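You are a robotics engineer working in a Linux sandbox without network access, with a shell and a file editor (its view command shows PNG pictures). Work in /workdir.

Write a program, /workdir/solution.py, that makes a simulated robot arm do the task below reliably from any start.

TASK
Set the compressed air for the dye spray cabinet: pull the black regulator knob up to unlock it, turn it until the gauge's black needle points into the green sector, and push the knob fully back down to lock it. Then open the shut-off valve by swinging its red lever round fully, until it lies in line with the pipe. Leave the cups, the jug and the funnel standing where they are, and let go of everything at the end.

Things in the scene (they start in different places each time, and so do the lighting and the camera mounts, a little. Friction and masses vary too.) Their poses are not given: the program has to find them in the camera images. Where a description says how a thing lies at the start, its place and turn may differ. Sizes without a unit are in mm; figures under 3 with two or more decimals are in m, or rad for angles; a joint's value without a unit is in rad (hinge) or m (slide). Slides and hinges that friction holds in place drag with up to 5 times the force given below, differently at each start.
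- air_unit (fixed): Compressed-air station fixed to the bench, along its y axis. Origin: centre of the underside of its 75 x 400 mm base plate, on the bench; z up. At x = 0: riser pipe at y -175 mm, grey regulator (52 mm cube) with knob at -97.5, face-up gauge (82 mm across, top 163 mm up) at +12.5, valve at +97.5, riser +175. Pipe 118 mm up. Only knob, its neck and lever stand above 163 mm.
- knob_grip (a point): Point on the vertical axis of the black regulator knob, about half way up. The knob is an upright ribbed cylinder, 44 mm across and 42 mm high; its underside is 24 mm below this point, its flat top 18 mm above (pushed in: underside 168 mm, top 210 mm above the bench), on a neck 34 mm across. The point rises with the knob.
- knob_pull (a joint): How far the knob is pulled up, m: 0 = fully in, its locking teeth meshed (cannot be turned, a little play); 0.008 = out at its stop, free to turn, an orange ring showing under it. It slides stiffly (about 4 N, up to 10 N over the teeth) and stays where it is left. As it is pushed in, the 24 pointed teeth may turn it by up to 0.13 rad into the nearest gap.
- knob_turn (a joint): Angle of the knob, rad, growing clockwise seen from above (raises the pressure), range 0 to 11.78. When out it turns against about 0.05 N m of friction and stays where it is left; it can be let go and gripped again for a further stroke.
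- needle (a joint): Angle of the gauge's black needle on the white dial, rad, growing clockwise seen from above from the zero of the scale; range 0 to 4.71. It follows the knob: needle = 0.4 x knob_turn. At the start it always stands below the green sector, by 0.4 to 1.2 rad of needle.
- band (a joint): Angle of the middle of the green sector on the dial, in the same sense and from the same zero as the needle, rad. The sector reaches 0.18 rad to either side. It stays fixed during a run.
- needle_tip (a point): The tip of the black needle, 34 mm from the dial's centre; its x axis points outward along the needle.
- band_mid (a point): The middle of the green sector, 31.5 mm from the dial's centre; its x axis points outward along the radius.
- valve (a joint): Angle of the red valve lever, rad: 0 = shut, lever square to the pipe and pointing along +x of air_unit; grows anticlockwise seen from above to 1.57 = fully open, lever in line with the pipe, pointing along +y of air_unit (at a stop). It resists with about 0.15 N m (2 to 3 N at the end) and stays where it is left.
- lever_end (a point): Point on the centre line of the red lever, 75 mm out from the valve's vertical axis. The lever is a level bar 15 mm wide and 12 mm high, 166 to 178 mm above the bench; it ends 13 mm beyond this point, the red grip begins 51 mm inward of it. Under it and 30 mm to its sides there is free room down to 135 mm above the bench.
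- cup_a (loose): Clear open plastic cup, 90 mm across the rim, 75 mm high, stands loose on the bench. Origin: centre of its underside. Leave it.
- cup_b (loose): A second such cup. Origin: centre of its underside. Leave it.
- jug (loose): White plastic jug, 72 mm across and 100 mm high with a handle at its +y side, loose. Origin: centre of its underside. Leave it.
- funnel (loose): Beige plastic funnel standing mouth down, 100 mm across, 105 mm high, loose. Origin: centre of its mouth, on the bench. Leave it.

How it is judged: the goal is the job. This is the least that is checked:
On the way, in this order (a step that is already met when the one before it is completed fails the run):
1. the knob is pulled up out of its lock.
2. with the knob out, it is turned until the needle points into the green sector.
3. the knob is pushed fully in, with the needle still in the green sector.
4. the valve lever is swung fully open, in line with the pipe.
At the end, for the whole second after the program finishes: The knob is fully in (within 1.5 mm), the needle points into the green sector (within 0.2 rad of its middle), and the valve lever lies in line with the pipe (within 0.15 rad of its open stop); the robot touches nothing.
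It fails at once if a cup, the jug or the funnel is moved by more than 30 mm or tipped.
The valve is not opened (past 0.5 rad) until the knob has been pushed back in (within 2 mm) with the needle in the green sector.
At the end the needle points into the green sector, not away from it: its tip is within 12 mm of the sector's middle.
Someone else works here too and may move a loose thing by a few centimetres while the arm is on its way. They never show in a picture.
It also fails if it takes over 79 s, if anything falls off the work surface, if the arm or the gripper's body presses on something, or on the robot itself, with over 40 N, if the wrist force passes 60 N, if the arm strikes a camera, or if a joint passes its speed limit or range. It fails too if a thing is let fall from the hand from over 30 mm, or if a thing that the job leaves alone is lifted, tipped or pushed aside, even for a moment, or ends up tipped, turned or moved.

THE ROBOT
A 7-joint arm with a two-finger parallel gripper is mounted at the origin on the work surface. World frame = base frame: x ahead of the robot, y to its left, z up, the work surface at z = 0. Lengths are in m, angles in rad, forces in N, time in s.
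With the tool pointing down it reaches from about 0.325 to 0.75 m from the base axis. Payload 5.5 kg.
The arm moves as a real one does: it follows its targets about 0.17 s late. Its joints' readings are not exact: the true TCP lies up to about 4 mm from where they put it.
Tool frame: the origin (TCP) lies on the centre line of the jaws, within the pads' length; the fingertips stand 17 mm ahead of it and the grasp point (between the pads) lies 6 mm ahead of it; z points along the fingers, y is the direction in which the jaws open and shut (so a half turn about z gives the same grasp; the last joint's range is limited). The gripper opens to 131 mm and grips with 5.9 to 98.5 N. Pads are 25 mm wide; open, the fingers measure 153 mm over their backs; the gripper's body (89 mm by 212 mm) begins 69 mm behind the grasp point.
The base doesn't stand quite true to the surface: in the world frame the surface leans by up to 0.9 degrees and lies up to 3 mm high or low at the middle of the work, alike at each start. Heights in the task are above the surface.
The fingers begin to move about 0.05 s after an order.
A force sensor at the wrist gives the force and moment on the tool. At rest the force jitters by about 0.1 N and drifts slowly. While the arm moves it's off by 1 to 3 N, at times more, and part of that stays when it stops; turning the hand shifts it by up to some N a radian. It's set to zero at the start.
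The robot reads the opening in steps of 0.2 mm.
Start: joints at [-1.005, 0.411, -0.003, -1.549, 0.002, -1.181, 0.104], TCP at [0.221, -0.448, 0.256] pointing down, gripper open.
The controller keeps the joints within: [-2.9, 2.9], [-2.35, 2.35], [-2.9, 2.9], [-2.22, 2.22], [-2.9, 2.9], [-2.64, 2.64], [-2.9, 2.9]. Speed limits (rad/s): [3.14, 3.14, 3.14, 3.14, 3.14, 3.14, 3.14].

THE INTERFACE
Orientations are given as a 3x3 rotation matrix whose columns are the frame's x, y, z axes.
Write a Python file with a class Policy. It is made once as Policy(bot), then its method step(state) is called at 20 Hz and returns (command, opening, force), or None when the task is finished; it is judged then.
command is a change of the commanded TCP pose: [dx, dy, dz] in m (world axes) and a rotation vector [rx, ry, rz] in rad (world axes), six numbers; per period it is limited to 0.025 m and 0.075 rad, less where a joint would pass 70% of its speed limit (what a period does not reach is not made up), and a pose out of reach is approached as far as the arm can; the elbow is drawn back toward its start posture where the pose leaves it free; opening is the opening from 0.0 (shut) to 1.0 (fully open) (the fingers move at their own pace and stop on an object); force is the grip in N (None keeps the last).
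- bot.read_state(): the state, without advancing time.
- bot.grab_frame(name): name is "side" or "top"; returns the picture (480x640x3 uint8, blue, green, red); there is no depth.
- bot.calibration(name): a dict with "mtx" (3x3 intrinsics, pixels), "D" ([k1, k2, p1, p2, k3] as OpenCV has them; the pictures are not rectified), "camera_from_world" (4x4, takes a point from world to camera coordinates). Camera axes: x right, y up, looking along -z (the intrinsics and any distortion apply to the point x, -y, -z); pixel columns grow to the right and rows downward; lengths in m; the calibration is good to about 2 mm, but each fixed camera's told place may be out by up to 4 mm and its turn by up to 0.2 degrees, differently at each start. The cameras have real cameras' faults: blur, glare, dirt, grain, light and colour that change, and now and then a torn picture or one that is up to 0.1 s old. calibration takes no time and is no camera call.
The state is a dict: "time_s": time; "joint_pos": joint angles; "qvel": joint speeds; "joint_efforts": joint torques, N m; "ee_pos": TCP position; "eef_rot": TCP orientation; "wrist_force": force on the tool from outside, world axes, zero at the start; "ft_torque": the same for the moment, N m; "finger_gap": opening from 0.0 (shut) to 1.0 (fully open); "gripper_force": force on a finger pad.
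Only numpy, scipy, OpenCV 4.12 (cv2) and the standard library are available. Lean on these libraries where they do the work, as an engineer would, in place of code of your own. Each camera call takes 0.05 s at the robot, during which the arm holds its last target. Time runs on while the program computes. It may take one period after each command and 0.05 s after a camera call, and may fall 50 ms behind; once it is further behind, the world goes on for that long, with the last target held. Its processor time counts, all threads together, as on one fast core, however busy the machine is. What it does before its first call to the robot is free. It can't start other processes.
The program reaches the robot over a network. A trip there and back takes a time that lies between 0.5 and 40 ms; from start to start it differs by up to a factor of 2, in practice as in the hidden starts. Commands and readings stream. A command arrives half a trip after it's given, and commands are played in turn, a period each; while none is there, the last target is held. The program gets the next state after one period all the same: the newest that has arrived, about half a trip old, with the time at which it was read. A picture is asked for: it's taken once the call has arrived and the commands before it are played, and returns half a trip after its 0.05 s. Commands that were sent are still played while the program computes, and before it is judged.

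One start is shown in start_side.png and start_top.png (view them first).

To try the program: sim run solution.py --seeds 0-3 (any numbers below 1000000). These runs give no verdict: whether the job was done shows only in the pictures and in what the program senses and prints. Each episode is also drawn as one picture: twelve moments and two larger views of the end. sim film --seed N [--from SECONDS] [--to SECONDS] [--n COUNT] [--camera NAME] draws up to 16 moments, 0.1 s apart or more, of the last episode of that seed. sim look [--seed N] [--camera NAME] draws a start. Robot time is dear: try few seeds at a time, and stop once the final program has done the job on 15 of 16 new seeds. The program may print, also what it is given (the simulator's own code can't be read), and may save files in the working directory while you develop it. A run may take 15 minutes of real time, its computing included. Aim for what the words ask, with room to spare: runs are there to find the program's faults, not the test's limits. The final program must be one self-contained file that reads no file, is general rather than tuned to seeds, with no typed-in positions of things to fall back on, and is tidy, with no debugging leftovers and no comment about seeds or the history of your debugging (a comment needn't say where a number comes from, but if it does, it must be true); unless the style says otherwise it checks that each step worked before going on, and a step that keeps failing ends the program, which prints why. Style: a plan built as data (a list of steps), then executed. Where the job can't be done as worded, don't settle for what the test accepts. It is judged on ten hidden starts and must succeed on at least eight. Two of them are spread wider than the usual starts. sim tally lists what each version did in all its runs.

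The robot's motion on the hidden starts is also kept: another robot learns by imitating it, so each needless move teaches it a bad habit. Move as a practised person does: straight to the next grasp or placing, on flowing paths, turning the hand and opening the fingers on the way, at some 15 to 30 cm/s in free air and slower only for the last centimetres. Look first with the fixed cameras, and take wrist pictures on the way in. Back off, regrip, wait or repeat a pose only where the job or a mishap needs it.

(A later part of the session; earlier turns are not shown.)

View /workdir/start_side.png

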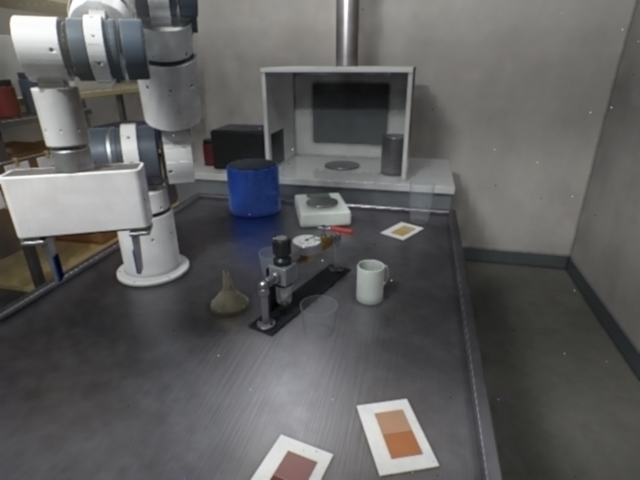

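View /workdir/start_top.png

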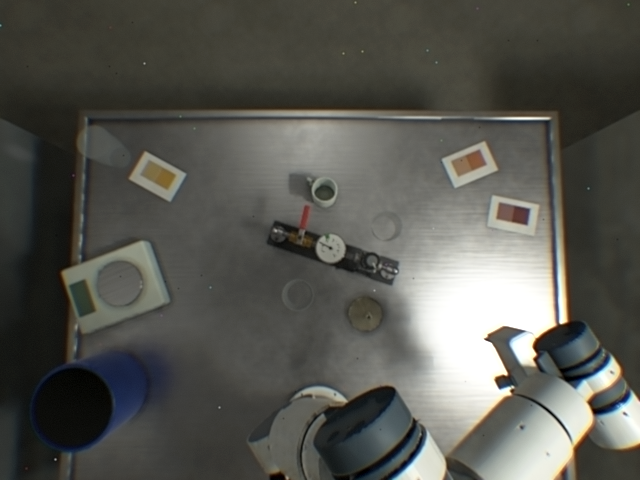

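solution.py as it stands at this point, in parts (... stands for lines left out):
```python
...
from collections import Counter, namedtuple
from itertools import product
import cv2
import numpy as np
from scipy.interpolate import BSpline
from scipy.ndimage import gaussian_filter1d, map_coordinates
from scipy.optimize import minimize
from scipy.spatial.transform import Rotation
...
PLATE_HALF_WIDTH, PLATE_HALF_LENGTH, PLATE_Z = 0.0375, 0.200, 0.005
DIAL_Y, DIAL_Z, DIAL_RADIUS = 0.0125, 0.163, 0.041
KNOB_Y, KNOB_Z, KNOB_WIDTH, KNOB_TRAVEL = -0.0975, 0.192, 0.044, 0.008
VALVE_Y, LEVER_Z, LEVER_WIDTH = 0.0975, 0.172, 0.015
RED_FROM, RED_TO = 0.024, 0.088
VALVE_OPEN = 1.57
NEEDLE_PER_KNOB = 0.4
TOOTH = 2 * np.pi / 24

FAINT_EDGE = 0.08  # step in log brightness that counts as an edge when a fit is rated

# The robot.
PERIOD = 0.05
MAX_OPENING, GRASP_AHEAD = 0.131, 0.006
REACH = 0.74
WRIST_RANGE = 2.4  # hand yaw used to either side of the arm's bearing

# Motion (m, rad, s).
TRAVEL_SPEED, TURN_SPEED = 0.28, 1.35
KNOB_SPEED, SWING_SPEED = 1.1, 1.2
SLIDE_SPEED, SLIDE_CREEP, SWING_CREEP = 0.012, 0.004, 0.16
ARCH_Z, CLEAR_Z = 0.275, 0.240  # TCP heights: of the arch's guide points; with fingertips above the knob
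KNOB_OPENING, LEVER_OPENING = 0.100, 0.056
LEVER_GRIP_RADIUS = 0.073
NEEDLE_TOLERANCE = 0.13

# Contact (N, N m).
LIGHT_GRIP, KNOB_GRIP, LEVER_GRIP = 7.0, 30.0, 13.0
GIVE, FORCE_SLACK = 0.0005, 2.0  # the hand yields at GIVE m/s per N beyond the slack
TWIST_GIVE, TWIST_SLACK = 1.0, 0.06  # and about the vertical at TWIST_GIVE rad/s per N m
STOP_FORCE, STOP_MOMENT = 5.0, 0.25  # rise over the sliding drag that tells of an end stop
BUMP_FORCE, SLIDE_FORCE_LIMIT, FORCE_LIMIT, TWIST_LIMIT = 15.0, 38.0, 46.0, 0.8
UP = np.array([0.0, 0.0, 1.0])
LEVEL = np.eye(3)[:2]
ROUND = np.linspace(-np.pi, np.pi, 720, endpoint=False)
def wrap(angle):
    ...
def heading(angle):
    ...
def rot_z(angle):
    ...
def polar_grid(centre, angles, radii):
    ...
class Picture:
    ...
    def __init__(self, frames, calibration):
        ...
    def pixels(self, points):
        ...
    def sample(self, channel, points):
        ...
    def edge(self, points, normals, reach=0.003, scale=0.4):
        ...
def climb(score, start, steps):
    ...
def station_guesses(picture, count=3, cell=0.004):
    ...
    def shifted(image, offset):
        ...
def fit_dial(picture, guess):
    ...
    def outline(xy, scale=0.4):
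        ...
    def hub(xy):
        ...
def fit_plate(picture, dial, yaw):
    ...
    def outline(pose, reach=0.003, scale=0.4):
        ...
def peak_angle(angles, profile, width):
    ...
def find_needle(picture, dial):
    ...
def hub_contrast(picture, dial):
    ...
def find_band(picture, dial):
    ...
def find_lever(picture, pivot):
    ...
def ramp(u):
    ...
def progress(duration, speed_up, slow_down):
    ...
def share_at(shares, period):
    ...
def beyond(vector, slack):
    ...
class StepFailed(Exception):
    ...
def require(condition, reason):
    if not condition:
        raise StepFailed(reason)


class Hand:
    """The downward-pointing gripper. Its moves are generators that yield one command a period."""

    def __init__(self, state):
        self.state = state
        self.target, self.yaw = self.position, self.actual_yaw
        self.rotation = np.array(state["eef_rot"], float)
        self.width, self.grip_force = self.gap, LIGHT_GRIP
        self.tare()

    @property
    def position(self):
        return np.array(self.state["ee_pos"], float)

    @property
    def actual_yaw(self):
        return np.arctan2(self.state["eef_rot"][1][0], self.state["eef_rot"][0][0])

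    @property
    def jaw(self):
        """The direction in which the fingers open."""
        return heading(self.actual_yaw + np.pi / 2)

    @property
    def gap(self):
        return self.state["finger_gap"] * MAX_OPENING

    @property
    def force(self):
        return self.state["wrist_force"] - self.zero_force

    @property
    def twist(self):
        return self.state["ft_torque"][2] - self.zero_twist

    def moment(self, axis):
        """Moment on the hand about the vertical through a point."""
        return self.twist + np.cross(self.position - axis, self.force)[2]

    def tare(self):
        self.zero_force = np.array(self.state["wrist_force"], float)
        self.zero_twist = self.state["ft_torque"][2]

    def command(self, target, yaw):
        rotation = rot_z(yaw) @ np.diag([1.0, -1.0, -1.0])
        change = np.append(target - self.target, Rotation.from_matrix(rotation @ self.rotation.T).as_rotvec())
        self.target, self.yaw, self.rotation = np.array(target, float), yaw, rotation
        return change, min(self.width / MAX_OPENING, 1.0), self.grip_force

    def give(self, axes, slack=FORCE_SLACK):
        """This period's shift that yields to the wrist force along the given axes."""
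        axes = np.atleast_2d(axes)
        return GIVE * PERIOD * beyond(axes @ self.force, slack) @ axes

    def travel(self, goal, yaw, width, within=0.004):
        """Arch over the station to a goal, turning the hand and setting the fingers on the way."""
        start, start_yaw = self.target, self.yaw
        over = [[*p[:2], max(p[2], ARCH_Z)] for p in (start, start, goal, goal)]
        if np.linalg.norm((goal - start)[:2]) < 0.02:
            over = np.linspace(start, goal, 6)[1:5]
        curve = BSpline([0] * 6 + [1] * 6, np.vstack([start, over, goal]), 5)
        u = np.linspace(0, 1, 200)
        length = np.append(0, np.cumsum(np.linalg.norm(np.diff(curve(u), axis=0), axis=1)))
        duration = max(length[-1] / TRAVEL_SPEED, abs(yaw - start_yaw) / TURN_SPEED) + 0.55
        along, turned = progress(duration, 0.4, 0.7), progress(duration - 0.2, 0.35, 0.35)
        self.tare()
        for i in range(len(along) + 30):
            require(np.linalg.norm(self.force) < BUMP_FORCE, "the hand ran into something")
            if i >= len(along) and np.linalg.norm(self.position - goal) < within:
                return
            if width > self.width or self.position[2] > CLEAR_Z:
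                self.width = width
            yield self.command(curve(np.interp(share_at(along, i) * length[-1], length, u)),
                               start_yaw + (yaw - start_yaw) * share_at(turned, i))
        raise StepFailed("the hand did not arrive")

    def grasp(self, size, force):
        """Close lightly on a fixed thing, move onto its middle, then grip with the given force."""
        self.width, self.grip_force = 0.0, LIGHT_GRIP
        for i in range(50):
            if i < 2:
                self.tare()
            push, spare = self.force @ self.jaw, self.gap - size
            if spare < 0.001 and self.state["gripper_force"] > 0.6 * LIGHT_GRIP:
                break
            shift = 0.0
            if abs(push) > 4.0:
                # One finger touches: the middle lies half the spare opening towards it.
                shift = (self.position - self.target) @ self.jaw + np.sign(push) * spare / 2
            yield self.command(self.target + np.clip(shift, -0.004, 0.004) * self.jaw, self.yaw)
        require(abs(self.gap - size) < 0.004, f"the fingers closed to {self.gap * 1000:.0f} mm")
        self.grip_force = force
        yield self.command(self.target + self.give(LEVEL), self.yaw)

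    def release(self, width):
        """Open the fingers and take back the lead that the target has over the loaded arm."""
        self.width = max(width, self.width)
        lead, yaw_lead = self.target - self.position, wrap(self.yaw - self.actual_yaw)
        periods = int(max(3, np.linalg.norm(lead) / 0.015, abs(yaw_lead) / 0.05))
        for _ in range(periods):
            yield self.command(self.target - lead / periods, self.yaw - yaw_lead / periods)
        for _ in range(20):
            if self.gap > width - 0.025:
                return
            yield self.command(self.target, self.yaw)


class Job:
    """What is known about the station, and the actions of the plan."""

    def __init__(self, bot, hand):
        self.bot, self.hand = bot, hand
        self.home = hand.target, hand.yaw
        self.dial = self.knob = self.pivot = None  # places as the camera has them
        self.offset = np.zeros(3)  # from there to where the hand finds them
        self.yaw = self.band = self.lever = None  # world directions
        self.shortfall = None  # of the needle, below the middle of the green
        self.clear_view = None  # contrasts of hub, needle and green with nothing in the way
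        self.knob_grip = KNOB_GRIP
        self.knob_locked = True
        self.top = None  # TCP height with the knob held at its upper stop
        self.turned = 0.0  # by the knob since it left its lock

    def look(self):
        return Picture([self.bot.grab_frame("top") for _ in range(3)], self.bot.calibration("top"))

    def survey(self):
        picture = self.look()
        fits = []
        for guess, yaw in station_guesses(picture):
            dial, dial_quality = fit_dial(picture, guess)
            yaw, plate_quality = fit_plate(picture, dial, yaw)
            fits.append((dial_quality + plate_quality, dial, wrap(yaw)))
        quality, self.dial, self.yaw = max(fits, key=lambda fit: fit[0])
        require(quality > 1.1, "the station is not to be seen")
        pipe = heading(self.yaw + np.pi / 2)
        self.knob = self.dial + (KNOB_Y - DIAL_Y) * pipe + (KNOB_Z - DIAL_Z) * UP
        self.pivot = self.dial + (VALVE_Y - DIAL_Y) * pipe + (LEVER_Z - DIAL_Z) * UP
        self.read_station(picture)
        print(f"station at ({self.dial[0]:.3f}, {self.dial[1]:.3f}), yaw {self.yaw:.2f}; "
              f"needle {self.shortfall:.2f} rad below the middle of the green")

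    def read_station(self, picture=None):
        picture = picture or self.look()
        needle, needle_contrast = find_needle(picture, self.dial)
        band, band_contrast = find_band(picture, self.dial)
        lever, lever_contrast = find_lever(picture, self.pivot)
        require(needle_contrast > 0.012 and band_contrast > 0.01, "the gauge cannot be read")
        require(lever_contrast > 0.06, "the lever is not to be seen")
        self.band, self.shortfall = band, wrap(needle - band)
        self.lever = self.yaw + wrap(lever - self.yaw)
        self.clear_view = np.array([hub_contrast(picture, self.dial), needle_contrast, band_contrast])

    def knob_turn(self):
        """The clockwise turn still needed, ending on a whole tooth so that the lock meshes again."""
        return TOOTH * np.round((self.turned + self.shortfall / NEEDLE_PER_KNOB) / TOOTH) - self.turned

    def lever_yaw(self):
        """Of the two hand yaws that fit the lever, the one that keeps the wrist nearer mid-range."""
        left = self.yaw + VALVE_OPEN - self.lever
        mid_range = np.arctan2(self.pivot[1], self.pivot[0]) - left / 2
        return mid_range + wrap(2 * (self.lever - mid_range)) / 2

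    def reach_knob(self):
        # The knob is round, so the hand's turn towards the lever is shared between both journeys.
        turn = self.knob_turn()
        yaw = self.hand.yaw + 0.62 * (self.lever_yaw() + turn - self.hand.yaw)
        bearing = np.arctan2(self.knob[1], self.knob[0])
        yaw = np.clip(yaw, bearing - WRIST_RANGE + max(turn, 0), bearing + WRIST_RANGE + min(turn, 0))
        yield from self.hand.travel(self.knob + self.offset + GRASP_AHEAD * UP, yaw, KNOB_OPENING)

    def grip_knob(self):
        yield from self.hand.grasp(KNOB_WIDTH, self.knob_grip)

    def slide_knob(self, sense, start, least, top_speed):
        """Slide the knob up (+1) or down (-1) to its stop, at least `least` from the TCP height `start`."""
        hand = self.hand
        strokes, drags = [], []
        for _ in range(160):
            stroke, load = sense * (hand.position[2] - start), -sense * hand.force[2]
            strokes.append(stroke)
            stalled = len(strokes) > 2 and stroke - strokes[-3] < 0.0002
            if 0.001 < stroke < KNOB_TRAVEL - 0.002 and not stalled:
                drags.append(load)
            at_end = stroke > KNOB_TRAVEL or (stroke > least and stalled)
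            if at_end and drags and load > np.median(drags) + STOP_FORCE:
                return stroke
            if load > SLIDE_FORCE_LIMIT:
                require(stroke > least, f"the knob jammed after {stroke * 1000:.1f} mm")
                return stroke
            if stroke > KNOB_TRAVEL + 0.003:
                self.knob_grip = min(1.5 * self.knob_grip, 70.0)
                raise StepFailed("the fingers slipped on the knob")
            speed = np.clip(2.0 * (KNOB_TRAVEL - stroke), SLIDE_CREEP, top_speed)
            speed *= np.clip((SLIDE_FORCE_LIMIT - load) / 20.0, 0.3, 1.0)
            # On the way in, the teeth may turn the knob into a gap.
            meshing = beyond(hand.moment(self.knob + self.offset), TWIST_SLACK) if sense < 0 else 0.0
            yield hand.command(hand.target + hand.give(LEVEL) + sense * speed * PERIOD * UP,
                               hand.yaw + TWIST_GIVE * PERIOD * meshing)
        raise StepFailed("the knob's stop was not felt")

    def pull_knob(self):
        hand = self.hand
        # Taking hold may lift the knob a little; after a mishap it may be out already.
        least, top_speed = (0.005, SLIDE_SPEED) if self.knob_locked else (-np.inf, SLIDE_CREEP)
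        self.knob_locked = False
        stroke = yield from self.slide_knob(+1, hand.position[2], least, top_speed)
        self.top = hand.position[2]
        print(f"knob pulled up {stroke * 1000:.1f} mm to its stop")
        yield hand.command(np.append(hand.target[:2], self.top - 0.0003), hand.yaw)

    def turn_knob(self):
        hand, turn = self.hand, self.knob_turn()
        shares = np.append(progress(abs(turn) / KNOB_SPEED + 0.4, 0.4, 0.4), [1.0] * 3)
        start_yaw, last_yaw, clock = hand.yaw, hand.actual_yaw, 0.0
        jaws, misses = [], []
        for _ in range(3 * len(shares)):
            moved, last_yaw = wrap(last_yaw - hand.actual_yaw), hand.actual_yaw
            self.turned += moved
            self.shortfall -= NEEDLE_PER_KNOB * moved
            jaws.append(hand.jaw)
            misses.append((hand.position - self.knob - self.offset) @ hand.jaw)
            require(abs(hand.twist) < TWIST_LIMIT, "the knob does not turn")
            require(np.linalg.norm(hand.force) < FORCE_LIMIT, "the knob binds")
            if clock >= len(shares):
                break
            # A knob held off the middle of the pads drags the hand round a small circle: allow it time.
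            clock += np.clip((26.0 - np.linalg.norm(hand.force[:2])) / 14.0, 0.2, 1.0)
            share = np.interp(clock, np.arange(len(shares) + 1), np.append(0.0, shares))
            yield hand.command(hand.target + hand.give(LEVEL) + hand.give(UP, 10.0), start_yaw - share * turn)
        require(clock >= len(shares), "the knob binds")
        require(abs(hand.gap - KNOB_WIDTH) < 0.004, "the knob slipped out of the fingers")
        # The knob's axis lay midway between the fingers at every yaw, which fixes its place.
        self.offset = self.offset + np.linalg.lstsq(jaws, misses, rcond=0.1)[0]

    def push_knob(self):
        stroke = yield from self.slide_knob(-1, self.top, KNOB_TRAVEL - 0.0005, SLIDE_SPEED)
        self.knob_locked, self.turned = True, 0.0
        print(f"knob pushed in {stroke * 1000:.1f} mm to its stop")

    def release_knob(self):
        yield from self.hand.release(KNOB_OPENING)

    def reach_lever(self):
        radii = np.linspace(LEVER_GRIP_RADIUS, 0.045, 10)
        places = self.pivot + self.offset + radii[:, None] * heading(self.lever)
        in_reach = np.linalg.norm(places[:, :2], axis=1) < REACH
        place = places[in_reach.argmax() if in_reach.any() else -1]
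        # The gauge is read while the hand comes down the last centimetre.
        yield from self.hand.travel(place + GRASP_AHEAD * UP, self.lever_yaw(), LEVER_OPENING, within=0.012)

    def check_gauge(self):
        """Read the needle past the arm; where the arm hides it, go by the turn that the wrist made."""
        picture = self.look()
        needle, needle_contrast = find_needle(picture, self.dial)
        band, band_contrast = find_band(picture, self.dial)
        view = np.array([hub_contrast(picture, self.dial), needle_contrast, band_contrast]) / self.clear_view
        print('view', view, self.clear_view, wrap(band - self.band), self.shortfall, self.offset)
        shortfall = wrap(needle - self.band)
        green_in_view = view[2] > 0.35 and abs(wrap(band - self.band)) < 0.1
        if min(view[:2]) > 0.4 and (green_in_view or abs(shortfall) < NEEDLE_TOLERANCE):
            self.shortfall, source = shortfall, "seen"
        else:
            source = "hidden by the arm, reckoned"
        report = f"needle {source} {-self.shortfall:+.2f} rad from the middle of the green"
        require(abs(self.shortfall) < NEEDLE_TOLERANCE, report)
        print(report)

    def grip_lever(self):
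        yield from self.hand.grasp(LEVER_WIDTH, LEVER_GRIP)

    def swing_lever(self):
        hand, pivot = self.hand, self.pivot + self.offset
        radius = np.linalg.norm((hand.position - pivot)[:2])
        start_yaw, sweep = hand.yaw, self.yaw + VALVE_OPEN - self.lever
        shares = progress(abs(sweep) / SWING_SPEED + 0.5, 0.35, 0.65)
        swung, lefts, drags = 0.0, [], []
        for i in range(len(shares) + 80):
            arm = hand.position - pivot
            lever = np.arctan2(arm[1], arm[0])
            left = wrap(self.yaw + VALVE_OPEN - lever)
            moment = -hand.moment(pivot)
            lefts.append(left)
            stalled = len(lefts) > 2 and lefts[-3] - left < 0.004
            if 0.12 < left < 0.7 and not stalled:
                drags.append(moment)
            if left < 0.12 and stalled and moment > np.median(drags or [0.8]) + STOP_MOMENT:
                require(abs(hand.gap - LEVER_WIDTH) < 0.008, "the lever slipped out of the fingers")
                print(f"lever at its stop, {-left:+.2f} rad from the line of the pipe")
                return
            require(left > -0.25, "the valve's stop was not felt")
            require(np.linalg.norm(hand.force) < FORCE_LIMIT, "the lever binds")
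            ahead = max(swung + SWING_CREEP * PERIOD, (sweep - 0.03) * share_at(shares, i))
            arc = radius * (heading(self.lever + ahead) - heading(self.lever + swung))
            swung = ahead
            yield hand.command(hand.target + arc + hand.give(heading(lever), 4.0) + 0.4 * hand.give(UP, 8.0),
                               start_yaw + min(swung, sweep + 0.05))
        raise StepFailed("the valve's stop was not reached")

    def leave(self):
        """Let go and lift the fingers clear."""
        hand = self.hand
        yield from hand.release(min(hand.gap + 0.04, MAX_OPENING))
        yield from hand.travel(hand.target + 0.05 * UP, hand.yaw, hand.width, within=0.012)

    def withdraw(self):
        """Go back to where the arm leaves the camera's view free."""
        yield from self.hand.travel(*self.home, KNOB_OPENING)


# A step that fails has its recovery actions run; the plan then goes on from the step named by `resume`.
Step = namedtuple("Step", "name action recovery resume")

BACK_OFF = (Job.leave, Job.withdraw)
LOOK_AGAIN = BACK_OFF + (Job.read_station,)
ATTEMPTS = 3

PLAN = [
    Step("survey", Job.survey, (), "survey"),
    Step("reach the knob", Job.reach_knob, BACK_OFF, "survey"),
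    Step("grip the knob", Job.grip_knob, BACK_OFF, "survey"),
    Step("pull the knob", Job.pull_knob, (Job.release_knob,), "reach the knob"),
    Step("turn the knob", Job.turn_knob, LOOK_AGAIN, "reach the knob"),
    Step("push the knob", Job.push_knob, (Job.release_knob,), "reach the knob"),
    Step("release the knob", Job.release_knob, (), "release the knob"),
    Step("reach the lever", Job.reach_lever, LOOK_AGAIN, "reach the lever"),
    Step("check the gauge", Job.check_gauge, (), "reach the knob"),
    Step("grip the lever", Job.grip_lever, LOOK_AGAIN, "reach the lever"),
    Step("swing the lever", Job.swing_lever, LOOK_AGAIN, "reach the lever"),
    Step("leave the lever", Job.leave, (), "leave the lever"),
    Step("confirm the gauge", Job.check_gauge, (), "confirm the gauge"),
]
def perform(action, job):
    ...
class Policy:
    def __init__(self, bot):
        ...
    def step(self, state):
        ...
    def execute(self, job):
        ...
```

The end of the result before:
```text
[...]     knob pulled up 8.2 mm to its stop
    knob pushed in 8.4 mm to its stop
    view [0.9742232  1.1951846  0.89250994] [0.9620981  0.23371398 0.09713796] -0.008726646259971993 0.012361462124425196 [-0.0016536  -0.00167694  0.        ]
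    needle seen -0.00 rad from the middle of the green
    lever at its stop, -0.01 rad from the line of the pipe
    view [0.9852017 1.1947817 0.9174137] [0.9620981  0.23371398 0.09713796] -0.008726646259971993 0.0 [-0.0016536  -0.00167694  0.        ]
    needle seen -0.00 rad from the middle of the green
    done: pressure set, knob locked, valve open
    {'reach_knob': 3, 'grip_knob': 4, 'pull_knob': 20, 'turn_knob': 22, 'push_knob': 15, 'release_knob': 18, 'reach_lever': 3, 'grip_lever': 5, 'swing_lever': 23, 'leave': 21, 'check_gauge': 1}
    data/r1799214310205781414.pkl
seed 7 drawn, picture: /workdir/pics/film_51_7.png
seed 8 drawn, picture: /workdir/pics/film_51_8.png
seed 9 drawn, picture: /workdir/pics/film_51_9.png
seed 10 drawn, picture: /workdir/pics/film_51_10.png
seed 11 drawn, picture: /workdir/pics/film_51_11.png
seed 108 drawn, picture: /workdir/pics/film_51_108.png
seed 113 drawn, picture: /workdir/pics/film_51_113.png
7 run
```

```bash
cd /workdir; python3 - <<'E'
s=open('solution.py').read()
def rep(a,b):
    global s
    assert s.count(a)==1,a
    s=s.replace(a,b)
rep("        print('view', view, self.clear_view, wrap(band - self.band), self.shortfall, self.offset)\n",'')
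rep('''        radii = np.linspace(LEVER_GRIP_RADIUS, 0.045, 10)
        places = self.pivot + self.offset + radii[:, None] * heading(self.lever)
        in_reach = np.linalg.norm(places[:, :2], axis=1) < REACH
        place = places[in_reach.argmax() if in_reach.any() else -1]
''','''        # Take the lever as far out as keeps the whole swing within reach.
        arcs = polar_grid(self.pivot + self.offset, np.linspace(self.lever, self.yaw + VALVE_OPEN, 12),
                          np.linspace(*LEVER_GRIP_RADII, 10))
        in_reach = np.linalg.norm(arcs[..., :2], axis=-1).max(0) < REACH
        place = arcs[0, in_reach.argmax() if in_reach.any() else -1]
''')
rep('LEVER_GRIP_RADIUS = 0.073','LEVER_GRIP_RADII = 0.073, 0.045  # preferred, least')
rep('REACH = 0.74','REACH = 0.75')
open('solution.py','w').write(s)
E
python3 - <<'E'
import pickle,re,numpy as np
for f in re.findall(r'data/r.*pkl',open('/workdir/out.txt').read()):
    L=pickle.load(open('/workdir/'+f,'rb'))[0]
    k=[x[1]['ee_pos'] for x in L if x[0]=='push_knob'][-1];lv=[x[1]['ee_pos'] for x in L if x[0]=='swing_lever'][0]
    o=[]
    for tag,c,top,w in(('reach_knob',k,.21,.022),('reach_lever',k,.21,.022),('reach_lever',lv,.178,.0075)):
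        m=1
        for t,st,_,_ in L:
            if t!=tag: continue
            for sg in(-1,1):
                d=st['eef_rot'].T@(c-st['ee_pos']);g=st['finger_gap']*.131/2
                dy=max(abs(sg*d[1]-g-.0055)-.0055,0);dx=max(abs(d[0])-.0125,0) if w>.01 else max(abs(d[0])-.06,0)
                m=min(m,np.hypot(max(np.hypot(dx,dy)-w,0),max(st['ee_pos'][2]-.017-top,0)))
        o.append(round(m*1e3))
    p=np.array([x[1]['ee_pos'] for x in L]);print(o,'vmax',np.linalg.norm(p[2:]-p[:-2],axis=1).max()/.1)
E
cat solution.py
```

```text
[20, 17, 15] vmax 0.2754190418532706
[22, 16, 15] vmax 0.27869900250448265
[26, 16, 17] vmax 0.2758831773925814
[26, 15, 17] vmax 0.2826661959730728
[27, 17, 16] vmax 0.2787476472624139
[25, 15, 17] vmax 0.28048690285722927
[26, 18, 17] vmax 0.2772273779786219
"""Set the regulator of the compressed-air station and open its shut-off valve.

The top camera gives the station's pose and the gauge reading. Wrist force
takes out the remaining position error once the fingers are on the knob.
"""
from collections import Counter, namedtuple
from itertools import product

import cv2
import numpy as np
from scipy.interpolate import BSpline
from scipy.ndimage import gaussian_filter1d, map_coordinates
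from scipy.optimize import minimize
from scipy.spatial.transform import Rotation

# The station (m, rad): places along its y axis, heights above the bench.
PLATE_HALF_WIDTH, PLATE_HALF_LENGTH, PLATE_Z = 0.0375, 0.200, 0.005
DIAL_Y, DIAL_Z, DIAL_RADIUS = 0.0125, 0.163, 0.041
KNOB_Y, KNOB_Z, KNOB_WIDTH, KNOB_TRAVEL = -0.0975, 0.192, 0.044, 0.008
VALVE_Y, LEVER_Z, LEVER_WIDTH = 0.0975, 0.172, 0.015
RED_FROM, RED_TO = 0.024, 0.088
VALVE_OPEN = 1.57
NEEDLE_PER_KNOB = 0.4
TOOTH = 2 * np.pi / 24

FAINT_EDGE = 0.08  # step in log brightness that counts as an edge when a fit is rated

# The robot.
PERIOD = 0.05
MAX_OPENING, GRASP_AHEAD = 0.131, 0.006
REACH = 0.75
WRIST_RANGE = 2.4  # hand yaw used to either side of the arm's bearing

# Motion (m, rad, s).
TRAVEL_SPEED, TURN_SPEED = 0.28, 1.35
KNOB_SPEED, SWING_SPEED = 1.1, 1.2
SLIDE_SPEED, SLIDE_CREEP, SWING_CREEP = 0.012, 0.004, 0.16
ARCH_Z, CLEAR_Z = 0.275, 0.240  # TCP heights: of the arch's guide points; with fingertips above the knob
KNOB_OPENING, LEVER_OPENING = 0.100, 0.056
LEVER_GRIP_RADII = 0.073, 0.045  # preferred, least
NEEDLE_TOLERANCE = 0.13

# Contact (N, N m).
LIGHT_GRIP, KNOB_GRIP, LEVER_GRIP = 7.0, 30.0, 13.0
GIVE, FORCE_SLACK = 0.0005, 2.0  # the hand yields at GIVE m/s per N beyond the slack
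TWIST_GIVE, TWIST_SLACK = 1.0, 0.06  # and about the vertical at TWIST_GIVE rad/s per N m
STOP_FORCE, STOP_MOMENT = 5.0, 0.25  # rise over the sliding drag that tells of an end stop
BUMP_FORCE, SLIDE_FORCE_LIMIT, FORCE_LIMIT, TWIST_LIMIT = 15.0, 38.0, 46.0, 0.8

UP = np.array([0.0, 0.0, 1.0])
LEVEL = np.eye(3)[:2]
ROUND = np.linspace(-np.pi, np.pi, 720, endpoint=False)


def wrap(angle):
    return (angle + np.pi) % (2 * np.pi) - np.pi


def heading(angle):
    """Level unit vector(s) at the given angle(s) from the x axis."""
    return np.stack([np.cos(angle), np.sin(angle), np.zeros_like(angle)], -1)


def rot_z(angle):
    return Rotation.from_rotvec([0.0, 0.0, angle]).as_matrix()


def polar_grid(centre, angles, radii):
    """Level points about a centre, shaped (angle, radius, 3)."""
    return centre + heading(angles)[:, None] * radii[:, None]


class Picture:
    """A camera picture that can be sampled at world points."""

    def __init__(self, frames, calibration):
        self.mtx = np.asarray(calibration["mtx"], float)
        self.distortion = np.asarray(calibration["D"], float)
        self.pose = np.diag([1.0, -1.0, -1.0]) @ np.asarray(calibration["camera_from_world"])[:3]
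        # The median of three frames thins the grain and drops a torn one.
        a, b, c = frames
        bgr = np.maximum(np.minimum(a, b), np.minimum(np.maximum(a, b), c)).astype(np.float32)
        grey_world = bgr[::8, ::8].mean((0, 1))
        blue, green, red = (plane * (grey_world.mean() / level) + 8.0
                            for plane, level in zip(cv2.split(bgr), grey_world))
        grey = 0.11 * blue + 0.59 * green + 0.30 * red
        self.light = np.log(grey)
        self.red = (red - np.maximum(green, blue)) / grey
        self.green = (green - 0.5 * (red + blue)) / grey

    def pixels(self, points):
        seen = points.reshape(-1, 3) @ self.pose[:, :3].T + self.pose[:, 3]
        x, y = seen[:, 0] / seen[:, 2], seen[:, 1] / seen[:, 2]
        k1, k2, p1, p2, k3 = self.distortion
        r2 = x * x + y * y
        radial = 1 + r2 * (k1 + r2 * (k2 + r2 * k3))
        u = x * radial + 2 * p1 * x * y + p2 * (r2 + 2 * x * x)
        v = y * radial + 2 * p2 * x * y + p1 * (r2 + 2 * y * y)
        return self.mtx[1, 1] * v + self.mtx[1, 2], self.mtx[0, 0] * u + self.mtx[0, 2]

    def sample(self, channel, points):
        values = map_coordinates(channel, self.pixels(points), order=1, mode="nearest")
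        return values.reshape(points.shape[:-1])

    def edge(self, points, normals, reach=0.003, scale=0.4):
        """How much lighter the picture is just behind the points than just ahead of them (-1 to 1)."""
        inner, outer = self.sample(self.light, np.stack([points - reach * normals, points + reach * normals]))
        return np.mean(np.tanh((inner - outer) / scale))


def climb(score, start, steps):
    """Local maximum of score near start."""
    start, steps = np.asarray(start, float), np.asarray(steps, float)
    simplex = np.vstack([np.zeros(len(start)), np.eye(len(start))])
    best = minimize(lambda u: -score(start + u * steps), simplex[0], method="Nelder-Mead",
                    options={"initial_simplex": simplex, "xatol": 0.03, "fatol": 1e-3})
    return start + best.x * steps


def station_guesses(picture, count=3, cell=0.004):
    """(dial centre, yaw) of places in reach with a light disc and, beside it, something red."""
    xs, ys = np.arange(0.15, 0.90, cell), np.arange(-0.55, 0.55, cell)
    grid = np.stack(np.broadcast_arrays(xs[:, None], ys, DIAL_Z), -1)
    light = picture.sample(picture.light, grid)
    red = cv2.GaussianBlur(np.clip(picture.sample(picture.red, grid), 0, 0.4), (0, 0), 0.008 / cell)

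    def shifted(image, offset):
        move = np.float32([[1, 0, -offset[1] / cell], [0, 1, -offset[0] / cell]])
        return cv2.warpAffine(image, move, image.shape[::-1], borderMode=cv2.BORDER_REPLICATE)

    rim = heading(np.linspace(0, 2 * np.pi, 24, endpoint=False))
    disc = np.mean([np.tanh((shifted(light, (DIAL_RADIUS - 0.006) * n)
                             - shifted(light, (DIAL_RADIUS + 0.006) * n)) / 0.15) for n in rim], 0)
    yaws = np.linspace(-np.pi, np.pi, 72, endpoint=False)
    dial_to_red = np.array([0.5 * (RED_FROM + RED_TO), VALVE_Y - DIAL_Y, 0.0])
    beside = np.stack([shifted(red, rot_z(yaw) @ dial_to_red) for yaw in yaws])
    score = np.maximum(disc, 0) ** 2 * np.minimum(beside.max(0), 0.1)
    for _ in range(count):
        i, j = np.unravel_index(score.argmax(), score.shape)
        yield grid[i, j], yaws[beside[:, i, j].argmax()]
        score[np.linalg.norm(grid - grid[i, j], axis=-1) < 0.03] = 0


def fit_dial(picture, guess):
    """Centre of the dial from its light rim and dark hub; returns (centre, quality)."""
    rim = heading(np.linspace(0, 2 * np.pi, 48, endpoint=False))

    def outline(xy, scale=0.4):
        return picture.edge(np.append(xy, DIAL_Z) + DIAL_RADIUS * rim, rim, scale=scale)

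    def hub(xy):
        return -picture.sample(picture.light, np.append(xy, DIAL_Z) + 0.003 * rim).mean()

    by_rim = climb(outline, guess[:2], [0.003, 0.003])
    # Seen at a slant, the side of the gauge widens the rim; the hub is true.
    near = by_rim + list(product(np.linspace(-0.009, 0.009, 7), repeat=2))
    by_hub = climb(hub, max(near, key=hub), [0.001, 0.001])
    return np.append(by_hub, DIAL_Z), outline(by_rim, FAINT_EDGE)


def fit_plate(picture, dial, yaw):
    """The station's yaw from the long edges of its dark base plate; returns (yaw, quality)."""
    along = np.linspace(-0.95, 0.95, 50) * PLATE_HALF_LENGTH - DIAL_Y
    sides = np.array([-1.0, 1.0])[:, None, None]

    def outline(pose, reach=0.003, scale=0.4):
        across = heading(pose[1])
        line = [dial[0], dial[1], PLATE_Z] + pose[0] * across + along[:, None] * heading(pose[1] + np.pi / 2)
        return -picture.edge(line + sides * PLATE_HALF_WIDTH * across, sides * across, reach, scale)

    poses = product(np.linspace(-0.008, 0.008, 5), yaw + np.linspace(-0.32, 0.32, 33))
    pose = climb(outline, max(poses, key=lambda pose: outline(pose, 0.005)), [0.002, 0.01])
    return pose[1], outline(pose, scale=FAINT_EDGE)


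def peak_angle(angles, profile, width):
    """Angle and height above the median of the highest peak of a profile round the circle."""
    smooth = gaussian_filter1d(profile, width / (angles[1] - angles[0]), mode="wrap")
    return angles[smooth.argmax()], smooth.max() - np.median(smooth)


def find_needle(picture, dial):
    """World direction of the needle and its contrast. The scale's marks are too short to pass for it."""
    light = picture.sample(picture.light, polar_grid(dial, ROUND, np.linspace(0.009, 0.031, 16)))
    dark = np.sort(gaussian_filter1d(light, 0.5 / (ROUND[1] - ROUND[0]), axis=0, mode="wrap") - light, 1)
    return peak_angle(ROUND, dark[:, :11].mean(1), 0.04)


def hub_contrast(picture, dial):
    """How much darker the needle's hub is than the dial round it."""
    face = picture.sample(picture.light, polar_grid(dial, ROUND[::20], np.array([0.011])))
    return np.median(face) - picture.sample(picture.light, dial[None])[0]


def find_band(picture, dial):
    """World direction of the middle of the green sector and its contrast."""
    green = picture.sample(picture.green, polar_grid(dial, ROUND, np.linspace(0.027, 0.036, 6)))
    return peak_angle(ROUND, green.mean(1), 0.12)


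def find_lever(picture, pivot):
    """World direction of the red lever and its contrast."""
    centre = np.array([pivot[0], pivot[1], LEVER_Z + 0.005])
    red = picture.sample(picture.red, polar_grid(centre, ROUND, np.linspace(0.045, RED_TO - 0.005, 10)))
    return peak_angle(ROUND, np.maximum(red, 0).mean(1), 0.06)


def ramp(u):
    u = np.clip(u, 0.0, 1.0)
    return u * u * (3 - 2 * u)


def progress(duration, speed_up, slow_down):
    """Share of a move done after each period, with smooth ramps at both ends."""
    t = (np.arange(max(int(np.ceil(duration / PERIOD)), 2)) + 0.5) * PERIOD
    done = np.cumsum(ramp(t / speed_up) * ramp((t[-1] + 0.5 * PERIOD - t) / slow_down))
    return done / done[-1]


def share_at(shares, period):
    return shares[min(period, len(shares) - 1)]


def beyond(vector, slack):
    """What is left of a vector once its length is cut by slack."""
    length = np.linalg.norm(vector)
    return vector * max(0.0, 1 - slack / max(length, 1e-9))


class StepFailed(Exception):
    pass


def require(condition, reason):
    if not condition:
        raise StepFailed(reason)


class Hand:
    """The downward-pointing gripper. Its moves are generators that yield one command a period."""

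    def __init__(self, state):
        self.state = state
        self.target, self.yaw = self.position, self.actual_yaw
        self.rotation = np.array(state["eef_rot"], float)
        self.width, self.grip_force = self.gap, LIGHT_GRIP
        self.tare()

    @property
    def position(self):
        return np.array(self.state["ee_pos"], float)

    @property
    def actual_yaw(self):
        return np.arctan2(self.state["eef_rot"][1][0], self.state["eef_rot"][0][0])

    @property
    def jaw(self):
        """The direction in which the fingers open."""
        return heading(self.actual_yaw + np.pi / 2)

    @property
    def gap(self):
        return self.state["finger_gap"] * MAX_OPENING

    @property
    def force(self):
        return self.state["wrist_force"] - self.zero_force

    @property
    def twist(self):
        return self.state["ft_torque"][2] - self.zero_twist

    def moment(self, axis):
        """Moment on the hand about the vertical through a point."""
        return self.twist + np.cross(self.position - axis, self.force)[2]

    def tare(self):
        self.zero_force = np.array(self.state["wrist_force"], float)
        self.zero_twist = self.state["ft_torque"][2]

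    def command(self, target, yaw):
        rotation = rot_z(yaw) @ np.diag([1.0, -1.0, -1.0])
        change = np.append(target - self.target, Rotation.from_matrix(rotation @ self.rotation.T).as_rotvec())
        self.target, self.yaw, self.rotation = np.array(target, float), yaw, rotation
        return change, min(self.width / MAX_OPENING, 1.0), self.grip_force

    def give(self, axes, slack=FORCE_SLACK):
        """This period's shift that yields to the wrist force along the given axes."""
        axes = np.atleast_2d(axes)
        return GIVE * PERIOD * beyond(axes @ self.force, slack) @ axes

    def travel(self, goal, yaw, width, within=0.004):
        """Arch over the station to a goal, turning the hand and setting the fingers on the way."""
        start, start_yaw = self.target, self.yaw
        over = [[*p[:2], max(p[2], ARCH_Z)] for p in (start, start, goal, goal)]
        if np.linalg.norm((goal - start)[:2]) < 0.02:
            over = np.linspace(start, goal, 6)[1:5]
        curve = BSpline([0] * 6 + [1] * 6, np.vstack([start, over, goal]), 5)
        u = np.linspace(0, 1, 200)
        length = np.append(0, np.cumsum(np.linalg.norm(np.diff(curve(u), axis=0), axis=1)))
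        duration = max(length[-1] / TRAVEL_SPEED, abs(yaw - start_yaw) / TURN_SPEED) + 0.55
        along, turned = progress(duration, 0.4, 0.7), progress(duration - 0.2, 0.35, 0.35)
        self.tare()
        for i in range(len(along) + 30):
            require(np.linalg.norm(self.force) < BUMP_FORCE, "the hand ran into something")
            if i >= len(along) and np.linalg.norm(self.position - goal) < within:
                return
            if width > self.width or self.position[2] > CLEAR_Z:
                self.width = width
            yield self.command(curve(np.interp(share_at(along, i) * length[-1], length, u)),
                               start_yaw + (yaw - start_yaw) * share_at(turned, i))
        raise StepFailed("the hand did not arrive")

    def grasp(self, size, force):
        """Close lightly on a fixed thing, move onto its middle, then grip with the given force."""
        self.width, self.grip_force = 0.0, LIGHT_GRIP
        for i in range(50):
            if i < 2:
                self.tare()
            push, spare = self.force @ self.jaw, self.gap - size
            if spare < 0.001 and self.state["gripper_force"] > 0.6 * LIGHT_GRIP:
                break
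            shift = 0.0
            if abs(push) > 4.0:
                # One finger touches: the middle lies half the spare opening towards it.
                shift = (self.position - self.target) @ self.jaw + np.sign(push) * spare / 2
            yield self.command(self.target + np.clip(shift, -0.004, 0.004) * self.jaw, self.yaw)
        require(abs(self.gap - size) < 0.004, f"the fingers closed to {self.gap * 1000:.0f} mm")
        self.grip_force = force
        yield self.command(self.target + self.give(LEVEL), self.yaw)

    def release(self, width):
        """Open the fingers and take back the lead that the target has over the loaded arm."""
        self.width = max(width, self.width)
        lead, yaw_lead = self.target - self.position, wrap(self.yaw - self.actual_yaw)
        periods = int(max(3, np.linalg.norm(lead) / 0.015, abs(yaw_lead) / 0.05))
        for _ in range(periods):
            yield self.command(self.target - lead / periods, self.yaw - yaw_lead / periods)
        for _ in range(20):
            if self.gap > width - 0.025:
                return
            yield self.command(self.target, self.yaw)


class Job:
    """What is known about the station, and the actions of the plan."""

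    def __init__(self, bot, hand):
        self.bot, self.hand = bot, hand
        self.home = hand.target, hand.yaw
        self.dial = self.knob = self.pivot = None  # places as the camera has them
        self.offset = np.zeros(3)  # from there to where the hand finds them
        self.yaw = self.band = self.lever = None  # world directions
        self.shortfall = None  # of the needle, below the middle of the green
        self.clear_view = None  # contrasts of hub, needle and green with nothing in the way
        self.knob_grip = KNOB_GRIP
        self.knob_locked = True
        self.top = None  # TCP height with the knob held at its upper stop
        self.turned = 0.0  # by the knob since it left its lock

    def look(self):
        return Picture([self.bot.grab_frame("top") for _ in range(3)], self.bot.calibration("top"))

    def survey(self):
        picture = self.look()
        fits = []
        for guess, yaw in station_guesses(picture):
            dial, dial_quality = fit_dial(picture, guess)
            yaw, plate_quality = fit_plate(picture, dial, yaw)
            fits.append((dial_quality + plate_quality, dial, wrap(yaw)))
        quality, self.dial, self.yaw = max(fits, key=lambda fit: fit[0])
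        require(quality > 1.1, "the station is not to be seen")
        pipe = heading(self.yaw + np.pi / 2)
        self.knob = self.dial + (KNOB_Y - DIAL_Y) * pipe + (KNOB_Z - DIAL_Z) * UP
        self.pivot = self.dial + (VALVE_Y - DIAL_Y) * pipe + (LEVER_Z - DIAL_Z) * UP
        self.read_station(picture)
        print(f"station at ({self.dial[0]:.3f}, {self.dial[1]:.3f}), yaw {self.yaw:.2f}; "
              f"needle {self.shortfall:.2f} rad below the middle of the green")

    def read_station(self, picture=None):
        picture = picture or self.look()
        needle, needle_contrast = find_needle(picture, self.dial)
        band, band_contrast = find_band(picture, self.dial)
        lever, lever_contrast = find_lever(picture, self.pivot)
        require(needle_contrast > 0.012 and band_contrast > 0.01, "the gauge cannot be read")
        require(lever_contrast > 0.06, "the lever is not to be seen")
        self.band, self.shortfall = band, wrap(needle - band)
        self.lever = self.yaw + wrap(lever - self.yaw)
        self.clear_view = np.array([hub_contrast(picture, self.dial), needle_contrast, band_contrast])

    def knob_turn(self):
        """The clockwise turn still needed, ending on a whole tooth so that the lock meshes again."""
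        return TOOTH * np.round((self.turned + self.shortfall / NEEDLE_PER_KNOB) / TOOTH) - self.turned

    def lever_yaw(self):
        """Of the two hand yaws that fit the lever, the one that keeps the wrist nearer mid-range."""
        left = self.yaw + VALVE_OPEN - self.lever
        mid_range = np.arctan2(self.pivot[1], self.pivot[0]) - left / 2
        return mid_range + wrap(2 * (self.lever - mid_range)) / 2

    def reach_knob(self):
        # The knob is round, so the hand's turn towards the lever is shared between both journeys.
        turn = self.knob_turn()
        yaw = self.hand.yaw + 0.62 * (self.lever_yaw() + turn - self.hand.yaw)
        bearing = np.arctan2(self.knob[1], self.knob[0])
        yaw = np.clip(yaw, bearing - WRIST_RANGE + max(turn, 0), bearing + WRIST_RANGE + min(turn, 0))
        yield from self.hand.travel(self.knob + self.offset + GRASP_AHEAD * UP, yaw, KNOB_OPENING)

    def grip_knob(self):
        yield from self.hand.grasp(KNOB_WIDTH, self.knob_grip)

    def slide_knob(self, sense, start, least, top_speed):
        """Slide the knob up (+1) or down (-1) to its stop, at least `least` from the TCP height `start`."""
        hand = self.hand
        strokes, drags = [], []
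        for _ in range(160):
            stroke, load = sense * (hand.position[2] - start), -sense * hand.force[2]
            strokes.append(stroke)
            stalled = len(strokes) > 2 and stroke - strokes[-3] < 0.0002
            if 0.001 < stroke < KNOB_TRAVEL - 0.002 and not stalled:
                drags.append(load)
            at_end = stroke > KNOB_TRAVEL or (stroke > least and stalled)
            if at_end and drags and load > np.median(drags) + STOP_FORCE:
                return stroke
            if load > SLIDE_FORCE_LIMIT:
                require(stroke > least, f"the knob jammed after {stroke * 1000:.1f} mm")
                return stroke
            if stroke > KNOB_TRAVEL + 0.003:
                self.knob_grip = min(1.5 * self.knob_grip, 70.0)
                raise StepFailed("the fingers slipped on the knob")
            speed = np.clip(2.0 * (KNOB_TRAVEL - stroke), SLIDE_CREEP, top_speed)
            speed *= np.clip((SLIDE_FORCE_LIMIT - load) / 20.0, 0.3, 1.0)
            # On the way in, the teeth may turn the knob into a gap.
            meshing = beyond(hand.moment(self.knob + self.offset), TWIST_SLACK) if sense < 0 else 0.0
            yield hand.command(hand.target + hand.give(LEVEL) + sense * speed * PERIOD * UP,
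                               hand.yaw + TWIST_GIVE * PERIOD * meshing)
        raise StepFailed("the knob's stop was not felt")

    def pull_knob(self):
        hand = self.hand
        # Taking hold may lift the knob a little; after a mishap it may be out already.
        least, top_speed = (0.005, SLIDE_SPEED) if self.knob_locked else (-np.inf, SLIDE_CREEP)
        self.knob_locked = False
        stroke = yield from self.slide_knob(+1, hand.position[2], least, top_speed)
        self.top = hand.position[2]
        print(f"knob pulled up {stroke * 1000:.1f} mm to its stop")
        yield hand.command(np.append(hand.target[:2], self.top - 0.0003), hand.yaw)

    def turn_knob(self):
        hand, turn = self.hand, self.knob_turn()
        shares = np.append(progress(abs(turn) / KNOB_SPEED + 0.4, 0.4, 0.4), [1.0] * 3)
        start_yaw, last_yaw, clock = hand.yaw, hand.actual_yaw, 0.0
        jaws, misses = [], []
        for _ in range(3 * len(shares)):
            moved, last_yaw = wrap(last_yaw - hand.actual_yaw), hand.actual_yaw
            self.turned += moved
            self.shortfall -= NEEDLE_PER_KNOB * moved
            jaws.append(hand.jaw)
            misses.append((hand.position - self.knob - self.offset) @ hand.jaw)
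            require(abs(hand.twist) < TWIST_LIMIT, "the knob does not turn")
            require(np.linalg.norm(hand.force) < FORCE_LIMIT, "the knob binds")
            if clock >= len(shares):
                break
            # A knob held off the middle of the pads drags the hand round a small circle: allow it time.
            clock += np.clip((26.0 - np.linalg.norm(hand.force[:2])) / 14.0, 0.2, 1.0)
            share = np.interp(clock, np.arange(len(shares) + 1), np.append(0.0, shares))
            yield hand.command(hand.target + hand.give(LEVEL) + hand.give(UP, 10.0), start_yaw - share * turn)
        require(clock >= len(shares), "the knob binds")
        require(abs(hand.gap - KNOB_WIDTH) < 0.004, "the knob slipped out of the fingers")
        # The knob's axis lay midway between the fingers at every yaw, which fixes its place.
        self.offset = self.offset + np.linalg.lstsq(jaws, misses, rcond=0.1)[0]

    def push_knob(self):
        stroke = yield from self.slide_knob(-1, self.top, KNOB_TRAVEL - 0.0005, SLIDE_SPEED)
        self.knob_locked, self.turned = True, 0.0
        print(f"knob pushed in {stroke * 1000:.1f} mm to its stop")

    def release_knob(self):
        yield from self.hand.release(KNOB_OPENING)

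    def reach_lever(self):
        # Take the lever as far out as keeps the whole swing within reach.
        arcs = polar_grid(self.pivot + self.offset, np.linspace(self.lever, self.yaw + VALVE_OPEN, 12),
                          np.linspace(*LEVER_GRIP_RADII, 10))
        in_reach = np.linalg.norm(arcs[..., :2], axis=-1).max(0) < REACH
        place = arcs[0, in_reach.argmax() if in_reach.any() else -1]
        # The gauge is read while the hand comes down the last centimetre.
        yield from self.hand.travel(place + GRASP_AHEAD * UP, self.lever_yaw(), LEVER_OPENING, within=0.012)

    def check_gauge(self):
        """Read the needle past the arm; where the arm hides it, go by the turn that the wrist made."""
        picture = self.look()
        needle, needle_contrast = find_needle(picture, self.dial)
        band, band_contrast = find_band(picture, self.dial)
        view = np.array([hub_contrast(picture, self.dial), needle_contrast, band_contrast]) / self.clear_view
        shortfall = wrap(needle - self.band)
        green_in_view = view[2] > 0.35 and abs(wrap(band - self.band)) < 0.1
        if min(view[:2]) > 0.4 and (green_in_view or abs(shortfall) < NEEDLE_TOLERANCE):
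            self.shortfall, source = shortfall, "seen"
        else:
            source = "hidden by the arm, reckoned"
        report = f"needle {source} {-self.shortfall:+.2f} rad from the middle of the green"
        require(abs(self.shortfall) < NEEDLE_TOLERANCE, report)
        print(report)

    def grip_lever(self):
        yield from self.hand.grasp(LEVER_WIDTH, LEVER_GRIP)

    def swing_lever(self):
        hand, pivot = self.hand, self.pivot + self.offset
        radius = np.linalg.norm((hand.position - pivot)[:2])
        start_yaw, sweep = hand.yaw, self.yaw + VALVE_OPEN - self.lever
        shares = progress(abs(sweep) / SWING_SPEED + 0.5, 0.35, 0.65)
        swung, lefts, drags = 0.0, [], []
        for i in range(len(shares) + 80):
            arm = hand.position - pivot
            lever = np.arctan2(arm[1], arm[0])
            left = wrap(self.yaw + VALVE_OPEN - lever)
            moment = -hand.moment(pivot)
            lefts.append(left)
            stalled = len(lefts) > 2 and lefts[-3] - left < 0.004
            if 0.12 < left < 0.7 and not stalled:
                drags.append(moment)
            if left < 0.12 and stalled and moment > np.median(drags or [0.8]) + STOP_MOMENT:
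                require(abs(hand.gap - LEVER_WIDTH) < 0.008, "the lever slipped out of the fingers")
                print(f"lever at its stop, {-left:+.2f} rad from the line of the pipe")
                return
            require(left > -0.25, "the valve's stop was not felt")
            require(np.linalg.norm(hand.force) < FORCE_LIMIT, "the lever binds")
            ahead = max(swung + SWING_CREEP * PERIOD, (sweep - 0.03) * share_at(shares, i))
            arc = radius * (heading(self.lever + ahead) - heading(self.lever + swung))
            swung = ahead
            yield hand.command(hand.target + arc + hand.give(heading(lever), 4.0) + 0.4 * hand.give(UP, 8.0),
                               start_yaw + min(swung, sweep + 0.05))
        raise StepFailed("the valve's stop was not reached")

    def leave(self):
        """Let go and lift the fingers clear."""
        hand = self.hand
        yield from hand.release(min(hand.gap + 0.04, MAX_OPENING))
        yield from hand.travel(hand.target + 0.05 * UP, hand.yaw, hand.width, within=0.012)

    def withdraw(self):
        """Go back to where the arm leaves the camera's view free."""
        yield from self.hand.travel(*self.home, KNOB_OPENING)


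# A step that fails has its recovery actions run; the plan then goes on from the step named by `resume`.
Step = namedtuple("Step", "name action recovery resume")

BACK_OFF = (Job.leave, Job.withdraw)
LOOK_AGAIN = BACK_OFF + (Job.read_station,)
ATTEMPTS = 3

PLAN = [
    Step("survey", Job.survey, (), "survey"),
    Step("reach the knob", Job.reach_knob, BACK_OFF, "survey"),
    Step("grip the knob", Job.grip_knob, BACK_OFF, "survey"),
    Step("pull the knob", Job.pull_knob, (Job.release_knob,), "reach the knob"),
    Step("turn the knob", Job.turn_knob, LOOK_AGAIN, "reach the knob"),
    Step("push the knob", Job.push_knob, (Job.release_knob,), "reach the knob"),
    Step("release the knob", Job.release_knob, (), "release the knob"),
    Step("reach the lever", Job.reach_lever, LOOK_AGAIN, "reach the lever"),
    Step("check the gauge", Job.check_gauge, (), "reach the knob"),
    Step("grip the lever", Job.grip_lever, LOOK_AGAIN, "reach the lever"),
    Step("swing the lever", Job.swing_lever, LOOK_AGAIN, "reach the lever"),
    Step("leave the lever", Job.leave, (), "leave the lever"),
    Step("confirm the gauge", Job.check_gauge, (), "confirm the gauge"),
]


def perform(action, job):
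    """Run an action: one that moves the arm yields commands, one that only looks returns None."""
    yield from action(job) or ()


class Policy:
    def __init__(self, bot):
        self.bot = bot
        self.hand = self.commands = None

    def step(self, state):
        if self.hand is None:
            self.hand = Hand(state)
            self.commands = self.execute(Job(self.bot, self.hand))
        self.hand.state = state
        return next(self.commands, None)

    def execute(self, job):
        names = [step.name for step in PLAN]
        index, recovery, failures = 0, (), Counter()
        while index < len(PLAN):
            step = PLAN[index]
            try:
                for action in recovery + (step.action,):
                    yield from perform(action, job)
                index, recovery = index + 1, ()
            except StepFailed as reason:
                failures[step.name] += 1
                if failures[step.name] >= ATTEMPTS:
                    print(f"giving up: '{step.name}' failed {ATTEMPTS} times; last because {reason}")
                    yield from self.hand.release(KNOB_OPENING)
                    return
                print(f"'{step.name}' failed: {reason}; trying again")
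                index, recovery = names.index(step.resume), step.recovery
        print("done: pressure set, knob locked, valve open")
```

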